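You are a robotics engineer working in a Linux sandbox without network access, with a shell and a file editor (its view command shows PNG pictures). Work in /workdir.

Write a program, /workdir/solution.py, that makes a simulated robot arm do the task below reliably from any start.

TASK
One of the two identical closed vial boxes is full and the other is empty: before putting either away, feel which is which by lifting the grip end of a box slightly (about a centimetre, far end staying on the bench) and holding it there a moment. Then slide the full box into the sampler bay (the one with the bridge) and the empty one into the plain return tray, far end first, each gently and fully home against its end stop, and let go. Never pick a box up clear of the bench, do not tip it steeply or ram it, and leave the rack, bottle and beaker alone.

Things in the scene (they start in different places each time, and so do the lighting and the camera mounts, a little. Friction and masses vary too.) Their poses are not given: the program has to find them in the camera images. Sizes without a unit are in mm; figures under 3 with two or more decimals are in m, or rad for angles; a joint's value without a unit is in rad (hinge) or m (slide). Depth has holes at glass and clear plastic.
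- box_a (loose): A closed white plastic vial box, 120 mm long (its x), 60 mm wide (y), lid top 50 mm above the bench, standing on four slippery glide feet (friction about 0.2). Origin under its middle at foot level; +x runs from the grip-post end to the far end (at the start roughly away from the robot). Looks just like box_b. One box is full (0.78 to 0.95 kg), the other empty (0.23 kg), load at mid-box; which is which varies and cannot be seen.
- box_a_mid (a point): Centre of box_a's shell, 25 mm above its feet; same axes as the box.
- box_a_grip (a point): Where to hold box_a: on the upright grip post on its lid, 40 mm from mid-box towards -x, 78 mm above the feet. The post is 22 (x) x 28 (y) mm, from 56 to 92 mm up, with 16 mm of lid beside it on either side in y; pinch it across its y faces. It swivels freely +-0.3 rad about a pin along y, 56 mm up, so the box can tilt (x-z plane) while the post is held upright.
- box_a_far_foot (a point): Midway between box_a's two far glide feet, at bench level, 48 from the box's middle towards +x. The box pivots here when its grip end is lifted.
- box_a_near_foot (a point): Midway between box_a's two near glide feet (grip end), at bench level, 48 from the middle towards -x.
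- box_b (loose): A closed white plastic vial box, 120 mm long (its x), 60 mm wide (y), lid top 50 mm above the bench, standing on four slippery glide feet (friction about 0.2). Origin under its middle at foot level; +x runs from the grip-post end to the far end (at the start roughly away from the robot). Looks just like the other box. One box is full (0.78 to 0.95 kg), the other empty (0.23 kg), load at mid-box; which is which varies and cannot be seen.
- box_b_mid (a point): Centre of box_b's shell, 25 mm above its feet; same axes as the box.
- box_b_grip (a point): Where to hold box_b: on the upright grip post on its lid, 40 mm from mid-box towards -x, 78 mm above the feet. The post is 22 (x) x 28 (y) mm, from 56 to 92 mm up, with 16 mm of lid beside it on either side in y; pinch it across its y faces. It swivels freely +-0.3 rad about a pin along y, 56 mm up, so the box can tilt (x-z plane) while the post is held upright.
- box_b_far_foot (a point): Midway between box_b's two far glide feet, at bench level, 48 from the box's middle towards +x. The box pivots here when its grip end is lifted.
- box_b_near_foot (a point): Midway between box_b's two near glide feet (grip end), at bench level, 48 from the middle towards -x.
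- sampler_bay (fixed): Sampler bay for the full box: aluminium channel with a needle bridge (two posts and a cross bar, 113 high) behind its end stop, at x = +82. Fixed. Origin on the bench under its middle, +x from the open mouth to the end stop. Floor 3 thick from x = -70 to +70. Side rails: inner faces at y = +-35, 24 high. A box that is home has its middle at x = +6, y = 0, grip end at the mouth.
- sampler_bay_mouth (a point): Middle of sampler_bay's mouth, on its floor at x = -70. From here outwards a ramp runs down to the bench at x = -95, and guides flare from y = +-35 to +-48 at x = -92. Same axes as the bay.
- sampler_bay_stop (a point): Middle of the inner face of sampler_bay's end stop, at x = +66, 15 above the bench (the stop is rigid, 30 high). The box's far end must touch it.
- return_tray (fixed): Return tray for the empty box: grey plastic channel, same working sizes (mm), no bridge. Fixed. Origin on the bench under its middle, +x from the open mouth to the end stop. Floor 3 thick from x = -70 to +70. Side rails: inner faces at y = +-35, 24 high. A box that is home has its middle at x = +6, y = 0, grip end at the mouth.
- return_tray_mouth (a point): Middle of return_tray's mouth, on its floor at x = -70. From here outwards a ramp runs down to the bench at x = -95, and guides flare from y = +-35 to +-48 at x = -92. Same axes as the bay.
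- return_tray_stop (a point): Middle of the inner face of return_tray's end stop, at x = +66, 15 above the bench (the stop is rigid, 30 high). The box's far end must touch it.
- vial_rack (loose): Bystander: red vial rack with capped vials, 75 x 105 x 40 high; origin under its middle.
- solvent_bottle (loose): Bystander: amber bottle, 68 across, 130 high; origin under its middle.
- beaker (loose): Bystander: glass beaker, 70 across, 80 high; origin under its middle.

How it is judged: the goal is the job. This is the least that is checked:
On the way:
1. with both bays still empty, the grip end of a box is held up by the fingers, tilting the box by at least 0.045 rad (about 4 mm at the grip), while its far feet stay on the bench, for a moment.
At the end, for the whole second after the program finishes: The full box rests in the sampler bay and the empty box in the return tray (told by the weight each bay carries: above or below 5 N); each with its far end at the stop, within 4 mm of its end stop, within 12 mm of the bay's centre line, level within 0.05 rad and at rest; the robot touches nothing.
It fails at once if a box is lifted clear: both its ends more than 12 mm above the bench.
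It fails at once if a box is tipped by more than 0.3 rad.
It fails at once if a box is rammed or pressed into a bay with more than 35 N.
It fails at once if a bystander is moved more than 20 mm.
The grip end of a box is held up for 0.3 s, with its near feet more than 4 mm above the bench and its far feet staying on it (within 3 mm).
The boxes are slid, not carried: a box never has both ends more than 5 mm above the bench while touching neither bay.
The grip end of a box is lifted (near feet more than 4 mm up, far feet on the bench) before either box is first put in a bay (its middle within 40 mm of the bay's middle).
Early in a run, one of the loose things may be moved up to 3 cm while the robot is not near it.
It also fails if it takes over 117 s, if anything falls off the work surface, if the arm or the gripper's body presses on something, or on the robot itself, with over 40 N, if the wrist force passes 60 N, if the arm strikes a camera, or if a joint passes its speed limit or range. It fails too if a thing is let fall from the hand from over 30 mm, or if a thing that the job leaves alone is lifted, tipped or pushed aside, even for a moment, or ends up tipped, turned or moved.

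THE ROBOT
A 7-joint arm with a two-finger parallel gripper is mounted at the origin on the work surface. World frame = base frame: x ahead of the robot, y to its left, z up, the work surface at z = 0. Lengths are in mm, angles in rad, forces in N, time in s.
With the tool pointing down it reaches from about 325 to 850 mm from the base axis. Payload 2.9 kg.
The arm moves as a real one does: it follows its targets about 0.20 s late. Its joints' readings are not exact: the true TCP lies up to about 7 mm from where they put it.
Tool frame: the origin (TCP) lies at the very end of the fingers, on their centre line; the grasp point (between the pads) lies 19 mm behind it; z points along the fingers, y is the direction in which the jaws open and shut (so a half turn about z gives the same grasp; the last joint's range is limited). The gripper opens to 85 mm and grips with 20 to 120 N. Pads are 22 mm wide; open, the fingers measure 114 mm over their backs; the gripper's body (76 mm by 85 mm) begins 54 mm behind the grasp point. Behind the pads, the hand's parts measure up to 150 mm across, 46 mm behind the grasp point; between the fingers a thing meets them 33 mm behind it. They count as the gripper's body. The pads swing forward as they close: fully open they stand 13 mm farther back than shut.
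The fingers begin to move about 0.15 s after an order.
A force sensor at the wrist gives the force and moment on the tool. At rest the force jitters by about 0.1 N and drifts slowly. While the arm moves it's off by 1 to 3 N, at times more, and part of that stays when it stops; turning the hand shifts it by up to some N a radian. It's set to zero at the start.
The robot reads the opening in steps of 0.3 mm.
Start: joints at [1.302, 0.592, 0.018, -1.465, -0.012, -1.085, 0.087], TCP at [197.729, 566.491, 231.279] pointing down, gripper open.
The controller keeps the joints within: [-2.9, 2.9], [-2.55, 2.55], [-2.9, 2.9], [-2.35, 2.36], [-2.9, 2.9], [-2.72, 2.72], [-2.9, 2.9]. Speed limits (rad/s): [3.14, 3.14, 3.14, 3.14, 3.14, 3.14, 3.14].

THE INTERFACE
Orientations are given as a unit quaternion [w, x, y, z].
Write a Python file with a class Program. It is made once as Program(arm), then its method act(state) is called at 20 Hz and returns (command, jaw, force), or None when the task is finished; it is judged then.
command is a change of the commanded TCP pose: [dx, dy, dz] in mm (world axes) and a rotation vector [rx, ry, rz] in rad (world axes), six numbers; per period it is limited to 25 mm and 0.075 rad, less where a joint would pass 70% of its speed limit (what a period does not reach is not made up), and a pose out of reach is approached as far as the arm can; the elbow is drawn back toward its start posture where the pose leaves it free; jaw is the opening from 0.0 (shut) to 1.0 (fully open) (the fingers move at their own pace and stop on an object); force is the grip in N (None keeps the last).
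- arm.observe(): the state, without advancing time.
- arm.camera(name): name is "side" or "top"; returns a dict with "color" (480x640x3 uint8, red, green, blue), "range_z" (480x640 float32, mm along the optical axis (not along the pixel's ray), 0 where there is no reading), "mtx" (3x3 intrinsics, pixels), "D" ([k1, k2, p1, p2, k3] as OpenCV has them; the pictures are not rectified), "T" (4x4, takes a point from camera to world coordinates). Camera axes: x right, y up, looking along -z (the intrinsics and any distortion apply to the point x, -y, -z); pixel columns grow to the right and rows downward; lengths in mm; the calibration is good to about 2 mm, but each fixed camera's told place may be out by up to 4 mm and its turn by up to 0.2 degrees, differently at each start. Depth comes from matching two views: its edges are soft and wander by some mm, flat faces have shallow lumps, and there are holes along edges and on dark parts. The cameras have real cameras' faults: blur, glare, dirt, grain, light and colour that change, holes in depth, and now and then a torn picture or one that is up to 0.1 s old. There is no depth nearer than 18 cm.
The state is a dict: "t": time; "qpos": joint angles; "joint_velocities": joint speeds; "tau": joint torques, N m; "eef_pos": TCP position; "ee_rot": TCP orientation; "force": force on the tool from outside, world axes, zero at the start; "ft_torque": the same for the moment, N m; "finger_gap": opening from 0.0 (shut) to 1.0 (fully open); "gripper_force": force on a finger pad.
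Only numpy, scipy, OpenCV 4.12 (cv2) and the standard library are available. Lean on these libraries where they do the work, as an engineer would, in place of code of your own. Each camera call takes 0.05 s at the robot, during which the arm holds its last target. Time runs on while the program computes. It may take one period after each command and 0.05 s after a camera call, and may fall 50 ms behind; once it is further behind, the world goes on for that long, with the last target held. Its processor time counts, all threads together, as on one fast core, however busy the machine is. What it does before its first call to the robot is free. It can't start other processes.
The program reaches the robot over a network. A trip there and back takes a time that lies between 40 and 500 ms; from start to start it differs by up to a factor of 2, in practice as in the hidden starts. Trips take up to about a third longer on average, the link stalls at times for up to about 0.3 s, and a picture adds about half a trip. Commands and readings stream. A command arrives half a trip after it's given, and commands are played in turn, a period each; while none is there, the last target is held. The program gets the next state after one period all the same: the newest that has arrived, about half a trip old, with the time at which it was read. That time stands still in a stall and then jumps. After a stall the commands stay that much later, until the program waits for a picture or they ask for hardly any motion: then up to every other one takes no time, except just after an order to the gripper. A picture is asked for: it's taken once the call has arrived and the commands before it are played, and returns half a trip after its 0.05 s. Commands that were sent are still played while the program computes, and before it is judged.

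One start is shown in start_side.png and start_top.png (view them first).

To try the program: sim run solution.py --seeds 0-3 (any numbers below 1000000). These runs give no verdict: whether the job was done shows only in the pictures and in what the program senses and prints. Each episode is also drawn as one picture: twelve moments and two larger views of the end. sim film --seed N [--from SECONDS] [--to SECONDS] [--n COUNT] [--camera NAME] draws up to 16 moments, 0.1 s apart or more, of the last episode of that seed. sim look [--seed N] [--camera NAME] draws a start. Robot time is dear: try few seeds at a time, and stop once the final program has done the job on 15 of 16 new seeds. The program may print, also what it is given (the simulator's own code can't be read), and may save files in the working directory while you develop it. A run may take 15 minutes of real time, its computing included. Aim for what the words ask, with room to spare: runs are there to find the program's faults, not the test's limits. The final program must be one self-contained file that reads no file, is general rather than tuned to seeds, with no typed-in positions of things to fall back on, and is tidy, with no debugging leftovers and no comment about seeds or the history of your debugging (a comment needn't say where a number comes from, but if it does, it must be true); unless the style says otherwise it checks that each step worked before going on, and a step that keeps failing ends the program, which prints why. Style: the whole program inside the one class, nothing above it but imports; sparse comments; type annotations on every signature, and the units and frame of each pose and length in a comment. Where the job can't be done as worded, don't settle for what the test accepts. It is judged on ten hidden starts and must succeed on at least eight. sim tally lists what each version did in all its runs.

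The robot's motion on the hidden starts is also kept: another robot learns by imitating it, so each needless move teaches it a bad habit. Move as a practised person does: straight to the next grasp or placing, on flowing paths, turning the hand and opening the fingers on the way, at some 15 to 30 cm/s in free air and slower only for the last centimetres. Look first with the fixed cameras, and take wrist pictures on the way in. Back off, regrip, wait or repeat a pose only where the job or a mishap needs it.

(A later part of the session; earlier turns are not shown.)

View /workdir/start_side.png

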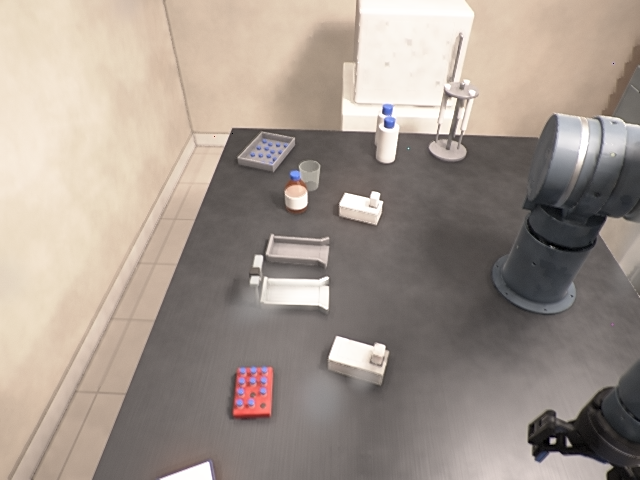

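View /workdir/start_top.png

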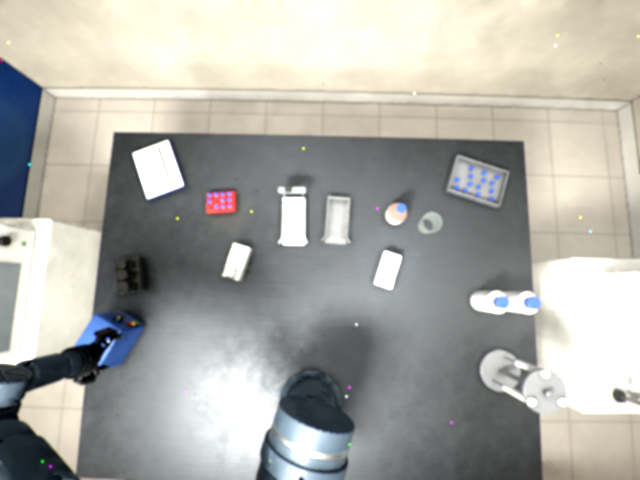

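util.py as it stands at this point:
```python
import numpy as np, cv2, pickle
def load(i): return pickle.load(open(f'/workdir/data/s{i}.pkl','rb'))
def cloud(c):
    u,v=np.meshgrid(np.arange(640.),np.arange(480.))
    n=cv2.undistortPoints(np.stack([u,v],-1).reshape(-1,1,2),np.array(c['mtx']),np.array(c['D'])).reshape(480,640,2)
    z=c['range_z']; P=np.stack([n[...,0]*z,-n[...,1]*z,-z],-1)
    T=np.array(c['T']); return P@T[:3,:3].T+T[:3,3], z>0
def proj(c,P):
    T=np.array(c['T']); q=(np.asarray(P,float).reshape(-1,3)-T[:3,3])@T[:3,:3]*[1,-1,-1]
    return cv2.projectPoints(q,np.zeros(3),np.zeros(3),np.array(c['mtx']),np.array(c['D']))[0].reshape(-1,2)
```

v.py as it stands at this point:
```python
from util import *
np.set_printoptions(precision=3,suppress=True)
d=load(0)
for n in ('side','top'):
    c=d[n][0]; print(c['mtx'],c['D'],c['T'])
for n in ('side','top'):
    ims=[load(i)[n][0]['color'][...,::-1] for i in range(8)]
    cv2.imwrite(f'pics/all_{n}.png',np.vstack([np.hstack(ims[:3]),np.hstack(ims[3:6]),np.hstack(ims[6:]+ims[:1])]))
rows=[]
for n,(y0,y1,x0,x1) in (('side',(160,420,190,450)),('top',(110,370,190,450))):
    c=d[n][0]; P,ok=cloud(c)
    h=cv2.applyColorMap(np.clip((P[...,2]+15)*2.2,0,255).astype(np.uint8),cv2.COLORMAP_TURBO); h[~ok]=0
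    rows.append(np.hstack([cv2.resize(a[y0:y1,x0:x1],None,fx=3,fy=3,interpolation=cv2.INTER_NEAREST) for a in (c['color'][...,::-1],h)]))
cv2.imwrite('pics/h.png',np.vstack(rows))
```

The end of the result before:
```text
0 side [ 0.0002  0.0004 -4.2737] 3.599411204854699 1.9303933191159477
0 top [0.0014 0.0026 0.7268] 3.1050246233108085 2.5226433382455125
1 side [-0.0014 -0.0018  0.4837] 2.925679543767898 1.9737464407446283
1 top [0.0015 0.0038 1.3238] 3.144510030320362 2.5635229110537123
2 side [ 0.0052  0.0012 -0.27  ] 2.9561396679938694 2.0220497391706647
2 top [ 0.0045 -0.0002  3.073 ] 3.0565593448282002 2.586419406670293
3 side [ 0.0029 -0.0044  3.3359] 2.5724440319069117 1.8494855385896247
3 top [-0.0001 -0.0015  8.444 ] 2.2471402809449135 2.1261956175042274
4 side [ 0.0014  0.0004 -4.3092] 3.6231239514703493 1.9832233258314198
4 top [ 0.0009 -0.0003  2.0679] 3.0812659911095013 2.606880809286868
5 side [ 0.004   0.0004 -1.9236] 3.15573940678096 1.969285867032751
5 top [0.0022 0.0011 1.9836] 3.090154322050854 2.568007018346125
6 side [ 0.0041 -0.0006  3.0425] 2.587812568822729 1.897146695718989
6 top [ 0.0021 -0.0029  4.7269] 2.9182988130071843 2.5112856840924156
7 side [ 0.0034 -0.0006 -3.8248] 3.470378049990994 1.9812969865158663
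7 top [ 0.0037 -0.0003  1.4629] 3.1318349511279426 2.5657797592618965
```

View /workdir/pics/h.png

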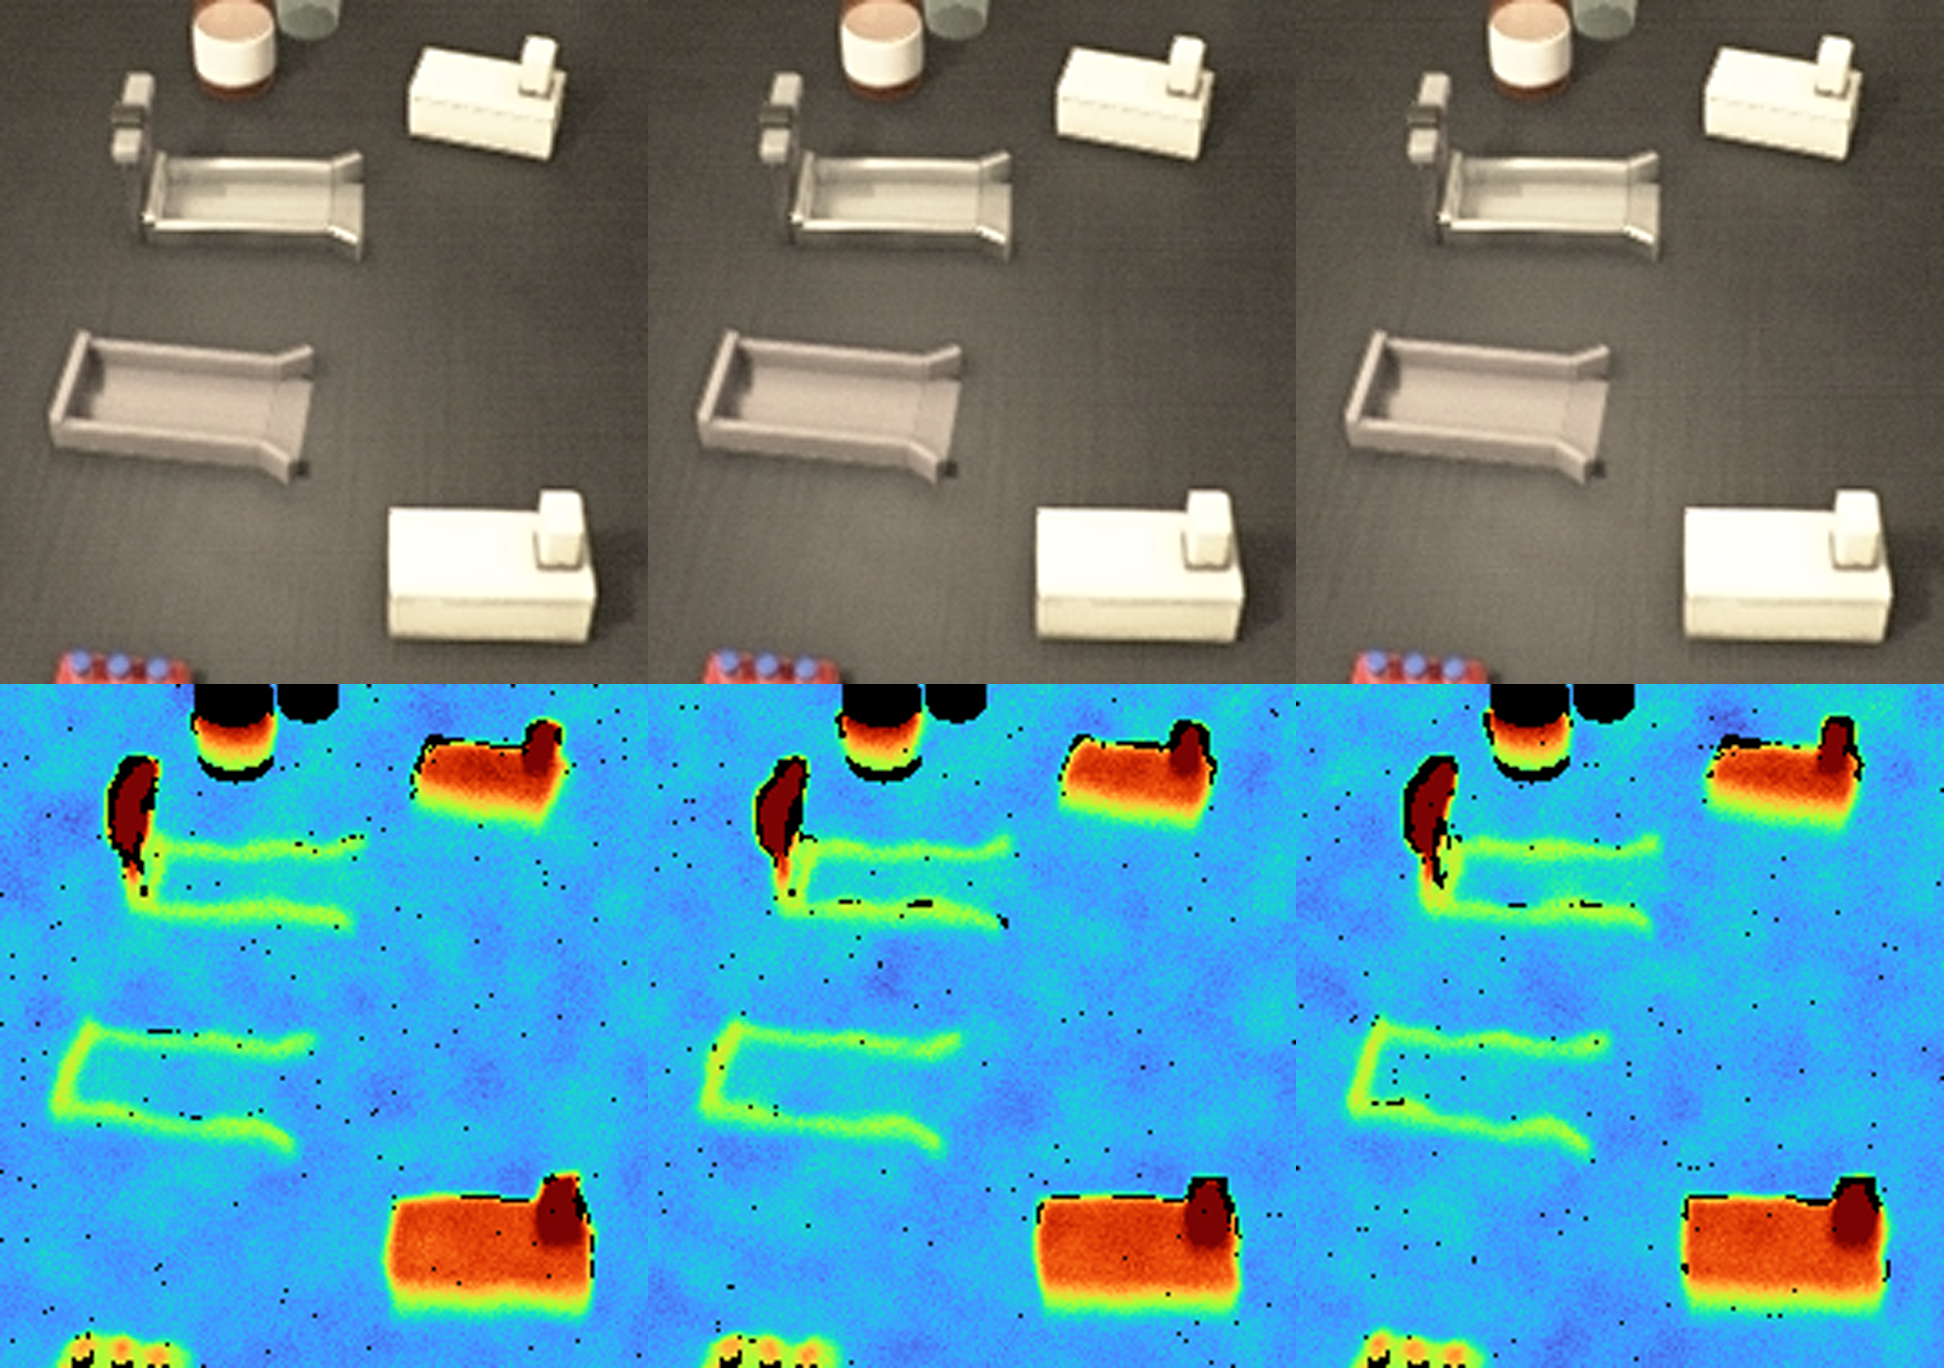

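```bash
cd /workdir; cat > per.py <<'E'
import cv2
import numpy as np
from scipy import ndimage


class Per:
    # Solids as upright blocks (x0, y0, x1, y1, width, z0, z1): centre line, mm, the part's own frame.
    BOX = ((-60, 0, 60, 0, 60, 3, 50), (-51, 0, -29, 0, 28, 56, 92))
    BAY = ((-70, 38, 66, 38, 6, 0, 24), (-70, -38, 66, -38, 6, 0, 24), (70, -41, 70, 41, 8, 0, 30),
           (-91, 50.5, -69, 37.5, 5, 0, 24), (-91, -50.5, -69, -37.5, 5, 0, 24))
    CELL = 4.0
    MAP_ORIGIN = np.array([220.0, -600.0])
    MAP_SHAPE = (190, 300)

    @staticmethod
    def place(pose, points):
        c, s = np.cos(pose[2]), np.sin(pose[2])
        out = np.array(points, float)
        out[..., :2] = out[..., :2] @ np.array([[c, s], [-s, c]]) + pose[:2]
        return out

    @staticmethod
    def outline(block):
        a, b = np.array(block[:2], float), np.array(block[2:4], float)
        side = np.array([a[1] - b[1], b[0] - a[0]]) * block[4] / 2 / np.linalg.norm(b - a)
        return np.array([a - side, b - side, b + side, a + side])

    @staticmethod
    def project(shot, points):
        local = (points - shot["T"][:3, 3]) @ shot["T"][:3, :3] * [1, -1, -1]
        return cv2.projectPoints(local, np.zeros(3), np.zeros(3), shot["mtx"], np.asarray(shot["D"], float))[0][:, 0]

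    def height_map(self, shot):
        depth = shot["range_z"]
        x, y = cv2.initInverseRectificationMap(shot["mtx"], np.asarray(shot["D"], float), None, np.eye(3), depth.shape[::-1], cv2.CV_32FC1)
        points = np.stack([x * depth, -y * depth, -depth], -1)[depth > 0] @ shot["T"][:3, :3].T + shot["T"][:3, 3]
        cells = np.rint((points[:, :2] - self.MAP_ORIGIN) / self.CELL).astype(int)
        inside = ((cells >= 0) & (cells < self.MAP_SHAPE)).all(1)
        z = points[inside, 2]
        heights = np.full(self.MAP_SHAPE, np.nan, np.float32)
        np.fmax.at(heights, tuple(cells[inside].T), np.float32(z - np.median(z[abs(z) < 20])))
        return heights

    def fill(self, heights):
        nearest = ndimage.distance_transform_edt(np.isnan(heights), return_distances=False, return_indices=True)
        return heights[tuple(nearest)]

    def detect(self, heights, solid, count):
        top = max(b[6] for b in solid)
        image = cv2.GaussianBlur(np.clip(heights, 0, top), (0, 0), 1.0)
        half = 30
        image = cv2.copyMakeBorder(image, *[half] * 4, cv2.BORDER_CONSTANT)
        yaws = np.arange(-0.9, 0.91, 0.06)
        errors = []
        for yaw in yaws:
            model = np.zeros((2 * half + 1,) * 2, np.float32)
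            fine = np.zeros((4*(2 * half + 1),) * 2, np.float32)
            for block in solid:
                corners = self.place([0, 0, yaw], self.outline(block))[:, ::-1] + (len(fine)-1)/2
                cv2.fillConvexPoly(fine, np.rint(corners).astype(np.int32), block[6])
            model = cv2.resize(fine, model.shape, interpolation=cv2.INTER_AREA)
            mask = cv2.fillConvexPoly(np.zeros_like(model), cv2.convexHull(cv2.findNonZero(model)), 1)
            mask = cv2.dilate(mask, np.ones((5, 5)))
            model = cv2.GaussianBlur(model, (0, 0), 1.0) * mask
            energy = (model ** 2).sum()
            errors.append(1 + (cv2.matchTemplate(image ** 2, mask, cv2.TM_CCORR) - 2 * cv2.matchTemplate(image, model, cv2.TM_CCORR)) / energy)
        errors = np.array(errors)
        found = []
        for _ in range(count):
            k, i, j = np.unravel_index(errors.argmin(), errors.shape)
            found.append((np.r_[self.MAP_ORIGIN + self.CELL * np.array([i, j]), yaws[k]], errors[k, i, j]))
            errors[:, max(i - 14, 0):i + 15, max(j - 14, 0):j + 15] = np.inf
        return found

    def edges(self, solid, eye):
        """points, tangents, edge ids in own frame"""
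        pts, tans, ids = [], [], []
        for block in solid:
            ring = self.outline(block)
            low, high = np.c_[ring, [block[5]] * 4], np.c_[ring, [block[6]] * 4]
            for a, b in [*zip(low, np.roll(low, 1, 0)), *zip(high, np.roll(high, 1, 0)), *zip(low, high)]:
                length = np.linalg.norm(b - a)
                if length > 15:
                    n = int(length / 4)
                    pts.append(a + np.outer((np.arange(n) + 0.5) / n, b - a))
                    tans += [(b - a) / length] * n
                    ids += [len(pts)] * n
        pts = np.vstack(pts)
        ray = (eye - pts) / np.linalg.norm(eye - pts, axis=1, keepdims=True)
        probe = pts[:, None] + ray[:, None] * np.arange(2, 80, 2.0)[:, None]
        seen = np.ones(len(pts), bool)
        for block in solid:
            ring = self.outline(block)
            uv = (probe[..., :2] - ring[0]) @ np.linalg.inv(ring[[1, 3]] - ring[0])
            seen &= ~(((uv > 0) & (uv < 1)).all(-1) & (probe[..., 2] > block[5]) & (probe[..., 2] < block[6])).any(1)
        return pts[seen], np.array(tans)[seen], np.array(ids)[seen]

    def refine(self, shot, solid, pose, span=(12, 12, 0.12)):
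        grey = np.sqrt(shot["color"].astype(np.float32).mean(2))
        grey = cv2.GaussianBlur(grey, (0, 0), 0.6)
        grad = np.dstack([cv2.Sobel(grey, -1, 1, 0), cv2.Sobel(grey, -1, 0, 1)])
        eye = self.place([0, 0, -pose[2]], shot["T"][:3, 3] - [*pose[:2], 0])
        pts, tans, ids = self.edges(solid, eye)
        _, first, sizes = np.unique(ids, return_index=True, return_counts=True)
        for reach, n in ((np.array(span), 15), (np.array([1.8, 1.8, 0.02]), 9)):
            px = self.project(shot, self.place(pose, pts))
            along = self.project(shot, self.place(pose, pts + tans)) - px
            normal = along[:, ::-1] * [1, -1] / np.linalg.norm(along, axis=1, keepdims=True)
            jac = np.array([(self.project(shot, self.place(pose + d * 1e-3, pts)) - px) / 1e-3 for d in np.eye(3)])
            steps = (np.indices((n, n, n)).reshape(3, -1).T / (n // 2) - 1) * reach
            where = np.float32(px + np.tensordot(steps, jac, 1))
            g = cv2.remap(grad, where, None, cv2.INTER_LINEAR)
            across = g[..., 0] * normal[:, 0] + g[..., 1] * normal[:, 1]
            score = np.sqrt(abs(np.add.reduceat(across, first, 1)) * sizes).sum(1) / len(pts)
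            pose = pose + steps[score.argmax()]
        return pose, score.max()
E
cat > t1.py <<'E'
from util import *; from per import Per; import time,sys
cv2.setNumThreads(1)
np.set_printoptions(precision=3,suppress=True,linewidth=200)
p=Per(); tiles=[]
for i in range(8):
    d=load(i); t=time.process_time()
    h=p.fill(p.height_map(d['top'][0])); t1=time.process_time()
    bx=p.detect(h,p.BOX,3); by=p.detect(h,p.BAY,3); t2=time.process_time()
    hs=p.fill(p.height_map(d['side'][0]))
    print(i,'t',round(t1-t,3),round(t2-t1,3),'third',bx[2][1],by[2][1], 'side',[round(float(e),2) for _,e in p.detect(hs,p.BOX,3)+p.detect(hs,p.BAY,3)])
    row=[]
    for solid,f in ((p.BOX,bx),(p.BAY,by)):
        for pose,e in f[:2]:
            t=time.process_time();r=[p.refine(c,solid,pose) for c in d['side']]; t=(time.process_time()-t)/3
            rt=p.refine(d['top'][0],solid,pose)
            R=np.array([a for a,_ in r])
            print('  ',R[0],'err %.2f'%e,'d',R[0]-pose,'ptp',np.ptp(R,axis=0),'top',rt[0]-R[0],'sc %.2f t %.3f'%(r[0][1],t))
            c=d['side'][0]; eye=p.place([0,0,-R[0][2]],c['T'][:3,3]-[*R[0][:2],0])
            px=p.project(c,p.place(R[0],p.edges(solid,eye)[0])); o=px.mean(0).astype(int)-[48,32]
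            im=cv2.resize(c['color'][o[1]:o[1]+64,o[0]:o[0]+96,::-1],None,fx=5,fy=5,interpolation=cv2.INTER_CUBIC)
            for q in (px-o+.5)*5-.5: cv2.circle(im,tuple(np.rint(q).astype(int)),1,(0,0,255),-1)
            row.append(im)
    tiles.append(np.hstack(row))
cv2.imwrite('pics/h.png',np.vstack(tiles[:5]))
E
OPENBLAS_NUM_THREADS=1 python3 t1.py
```

View /workdir/pics/h.png

```text
0 t 0.104 0.091 third 0.3459701 0.595826 side [0.14, 0.14, 0.33, 0.64, 0.67, 0.67]
   [ 478.407 -213.836    0.115] err 0.03 d [-5.593  2.164 -0.005] ptp [0. 0. 0.] top [-0.814  1.264  0.086] sc 3.57 t 0.026
   [472.693 233.021  -0.279] err 0.04 d [-7.307 -2.979 -0.039] ptp [0. 0. 0.] top [ 9.021 -1.35   0.115] sc 3.14 t 0.035
   [ 655.879 -121.021    0.043] err 0.45 d [-8.121  2.979 -0.017] ptp [0. 0. 0.] top [11.55  -7.671 -0.024] sc 2.21 t 0.039
   [622.407 120.      0.039] err 0.54 d [6.407 0.    0.039] ptp [0. 0. 0.] top [ 0.45   8.936 -0.179] sc 1.74 t 0.035
1 t 0.084 0.084 third 0.32066113 0.6147671 side [0.14, 0.15, 0.32, 0.65, 0.66, 0.66]
   [ 463.1   -254.857   -0.041] err 0.01 d [-0.9   -6.857  0.019] ptp [0. 0. 0.] top [-2.529  4.693  0.   ] sc 3.31 t 0.020
   [470.164 286.979   0.257] err 0.07 d [ 2.164 -9.021  0.017] ptp [0. 0. 0.] top [-4.693  6.857 -0.022] sc 3.07 t 0.020
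   [657.714  83.671  -0.022] err 0.45 d [ 1.714 -4.329 -0.022] ptp [0.    0.086 0.003] top [2.614 3.064 0.019] sc 1.92 t 0.036
   [550.736 -94.857   0.844] err 0.56 d [10.736 -6.857 -0.056] ptp [1.35  0.45  0.017] top [ 0.814 -0.9    0.017] sc 1.00 t 0.033
2 t 0.073 0.082 third 0.34598464 0.5544455 side [0.12, 0.15, 0.36, 0.64, 0.66, 0.67]
   [ 481.714 -224.693   -0.245] err 0.03 d [ 1.714  7.307 -0.005] ptp [0. 0. 0.] top [-3.429 -5.593  0.034] sc 3.72 t 0.021
   [470.164 238.614  -0.245] err 0.04 d [ 2.164  2.614 -0.005] ptp [0. 0. 0.] top [-1.714 -3.514  0.025] sc 3.51 t 0.021
   [671.186 130.164   0.096] err 0.43 d [-0.814  2.164 -0.024] ptp [0. 0. 0.] top [ 8.121 -9.471 -0.015] sc 2.41 t 0.032
   [ 631.671 -104.121   -0.011] err 0.50 d [7.671 3.879 0.049] ptp [0.364 0.    0.02 ] top [  6.129 -11.186   0.001] sc 2.04 t 0.033
3 t 0.075 0.084 third 0.3664499 0.54282284 side [0.11, 0.16, 0.32, 0.62, 0.66, 0.67]
   [ 457.386 -258.736   -0.192] err 0.03 d [-2.614  1.264 -0.012] ptp [0. 0. 0.] top [-0.364  3.064  0.083] sc 3.63 t 0.023
   [458.286 228.45    0.053] err 0.06 d [-1.714  0.45  -0.007] ptp [0.45 0.   0.  ] top [-2.529 -0.9   -0.008] sc 3.41 t 0.021
   [678.286  88.9    -0.046] err 0.29 d [-1.714  0.9   -0.046] ptp [0.    0.086 0.   ] top [-4.693 -6.857  0.022] sc 2.36 t 0.033
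   [633.8    90.614  -0.037] err 0.54 d [13.8    2.614 -0.037] ptp [0.    0.45  0.017] top [ 0.    -6.943  0.013] sc 1.27 t 0.033
4 t 0.072 0.087 third 0.35500014 0.506835 side [0.11, 0.13, 0.31, 0.67, 0.67, 0.67]
   [ 474.407 -254.043   -0.207] err 0.03 d [ 6.407  5.957 -0.027] ptp [0.    0.086 0.004] top [-9.021 -5.057  0.074] sc 3.55 t 0.023
   [483.55  252.45   -0.264] err 0.07 d [-0.45   0.45  -0.024] ptp [0.    0.45  0.007] top [-3.879 -2.979 -0.076] sc 3.24 t 0.021
   [653.714 131.757   0.027] err 0.30 d [1.714 7.757 0.027] ptp [1.264 0.    0.015] top [ 4.329 -6.043  0.017] sc 2.69 t 0.033
   [580.9   -77.714  -0.031] err 0.48 d [12.9   10.286 -0.091] ptp [ 2.7   13.8    0.211] top [  0.9   -16.243  -0.049] sc 1.31 t 0.033
5 t 0.074 0.087 third 0.32152098 0.5212998 side [0.1, 0.15, 0.32, 0.67, 0.69, 0.69]
   [ 457.264 -258.736   -0.271] err 0.02 d [1.264 1.264 0.029] ptp [0. 0. 0.] top [-4.693  3.879  0.086] sc 2.87 t 0.021
   [480.    274.286  -0.124] err 0.07 d [ 0.    -1.714 -0.064] ptp [0.45  0.    0.007] top [ 0.    -5.229  0.204] sc 2.26 t 0.020
   [643.879 -97.264   0.099] err 0.30 d [ 3.879 -1.264  0.039] ptp [0.   0.45 0.  ] top [ 5.143 -5.143 -0.022] sc 2.33 t 0.032
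   [650.65   93.021   0.091] err 0.42 d [10.65  -2.979  0.031] ptp [1.8  0.9  0.03] top [ 2.25  -9.021  0.013] sc 1.59 t 0.032
6 t 0.079 0.084 third 0.35047978 0.53890395 side [0.1, 0.15, 0.32, 0.65, 0.66, 0.68]
   [ 484.    -237.471   -0.137] err 0.02 d [ 0.     2.529 -0.017] ptp [0. 0. 0.] top [-2.614 -4.243  0.105] sc 3.84 t 0.021
   [471.1   238.979  -0.079] err 0.04 d [-0.9    2.979 -0.019] ptp [0. 0. 0.] top [-2.979 -1.714 -0.049] sc 3.23 t 0.019
   [658.164 -92.45   -0.094] err 0.33 d [ 2.164 -0.45  -0.034] ptp [0. 0. 0.] top [ 3.879 -2.529 -0.007] sc 2.52 t 0.032
   [652.9    80.693   0.021] err 0.54 d [12.9    4.693 -0.039] ptp [0.    0.45  0.007] top [-10.821  -5.593  -0.002] sc 1.77 t 0.033
7 t 0.075 0.088 third 0.33104378 0.5872075 side [0.12, 0.16, 0.35, 0.64, 0.68, 0.7]
   [ 468.243 -220.121    0.168] err 0.02 d [ 4.243  3.879 -0.012] ptp [0. 0. 0.] top [-9.836 -1.714  0.071] sc 2.84 t 0.022
   [475.429 282.164  -0.185] err 0.06 d [ 3.429  2.164 -0.005] ptp [0. 0. 0.] top [-4.693  0.364  0.054] sc 2.78 t 0.019
   [ 682.164 -112.121    0.038] err 0.48 d [ 2.164  3.879 -0.022] ptp [0.    0.45  0.005] top [ -8.571 -10.736  -0.012] sc 2.49 t 0.033
   [ 676.243 -534.2     -0.284] err 0.56 d [ 4.243 13.8   -0.044] ptp [0.086 0.    0.004] top [-9.386 -5.314 -0.096] sc 1.43 t 0.034
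```

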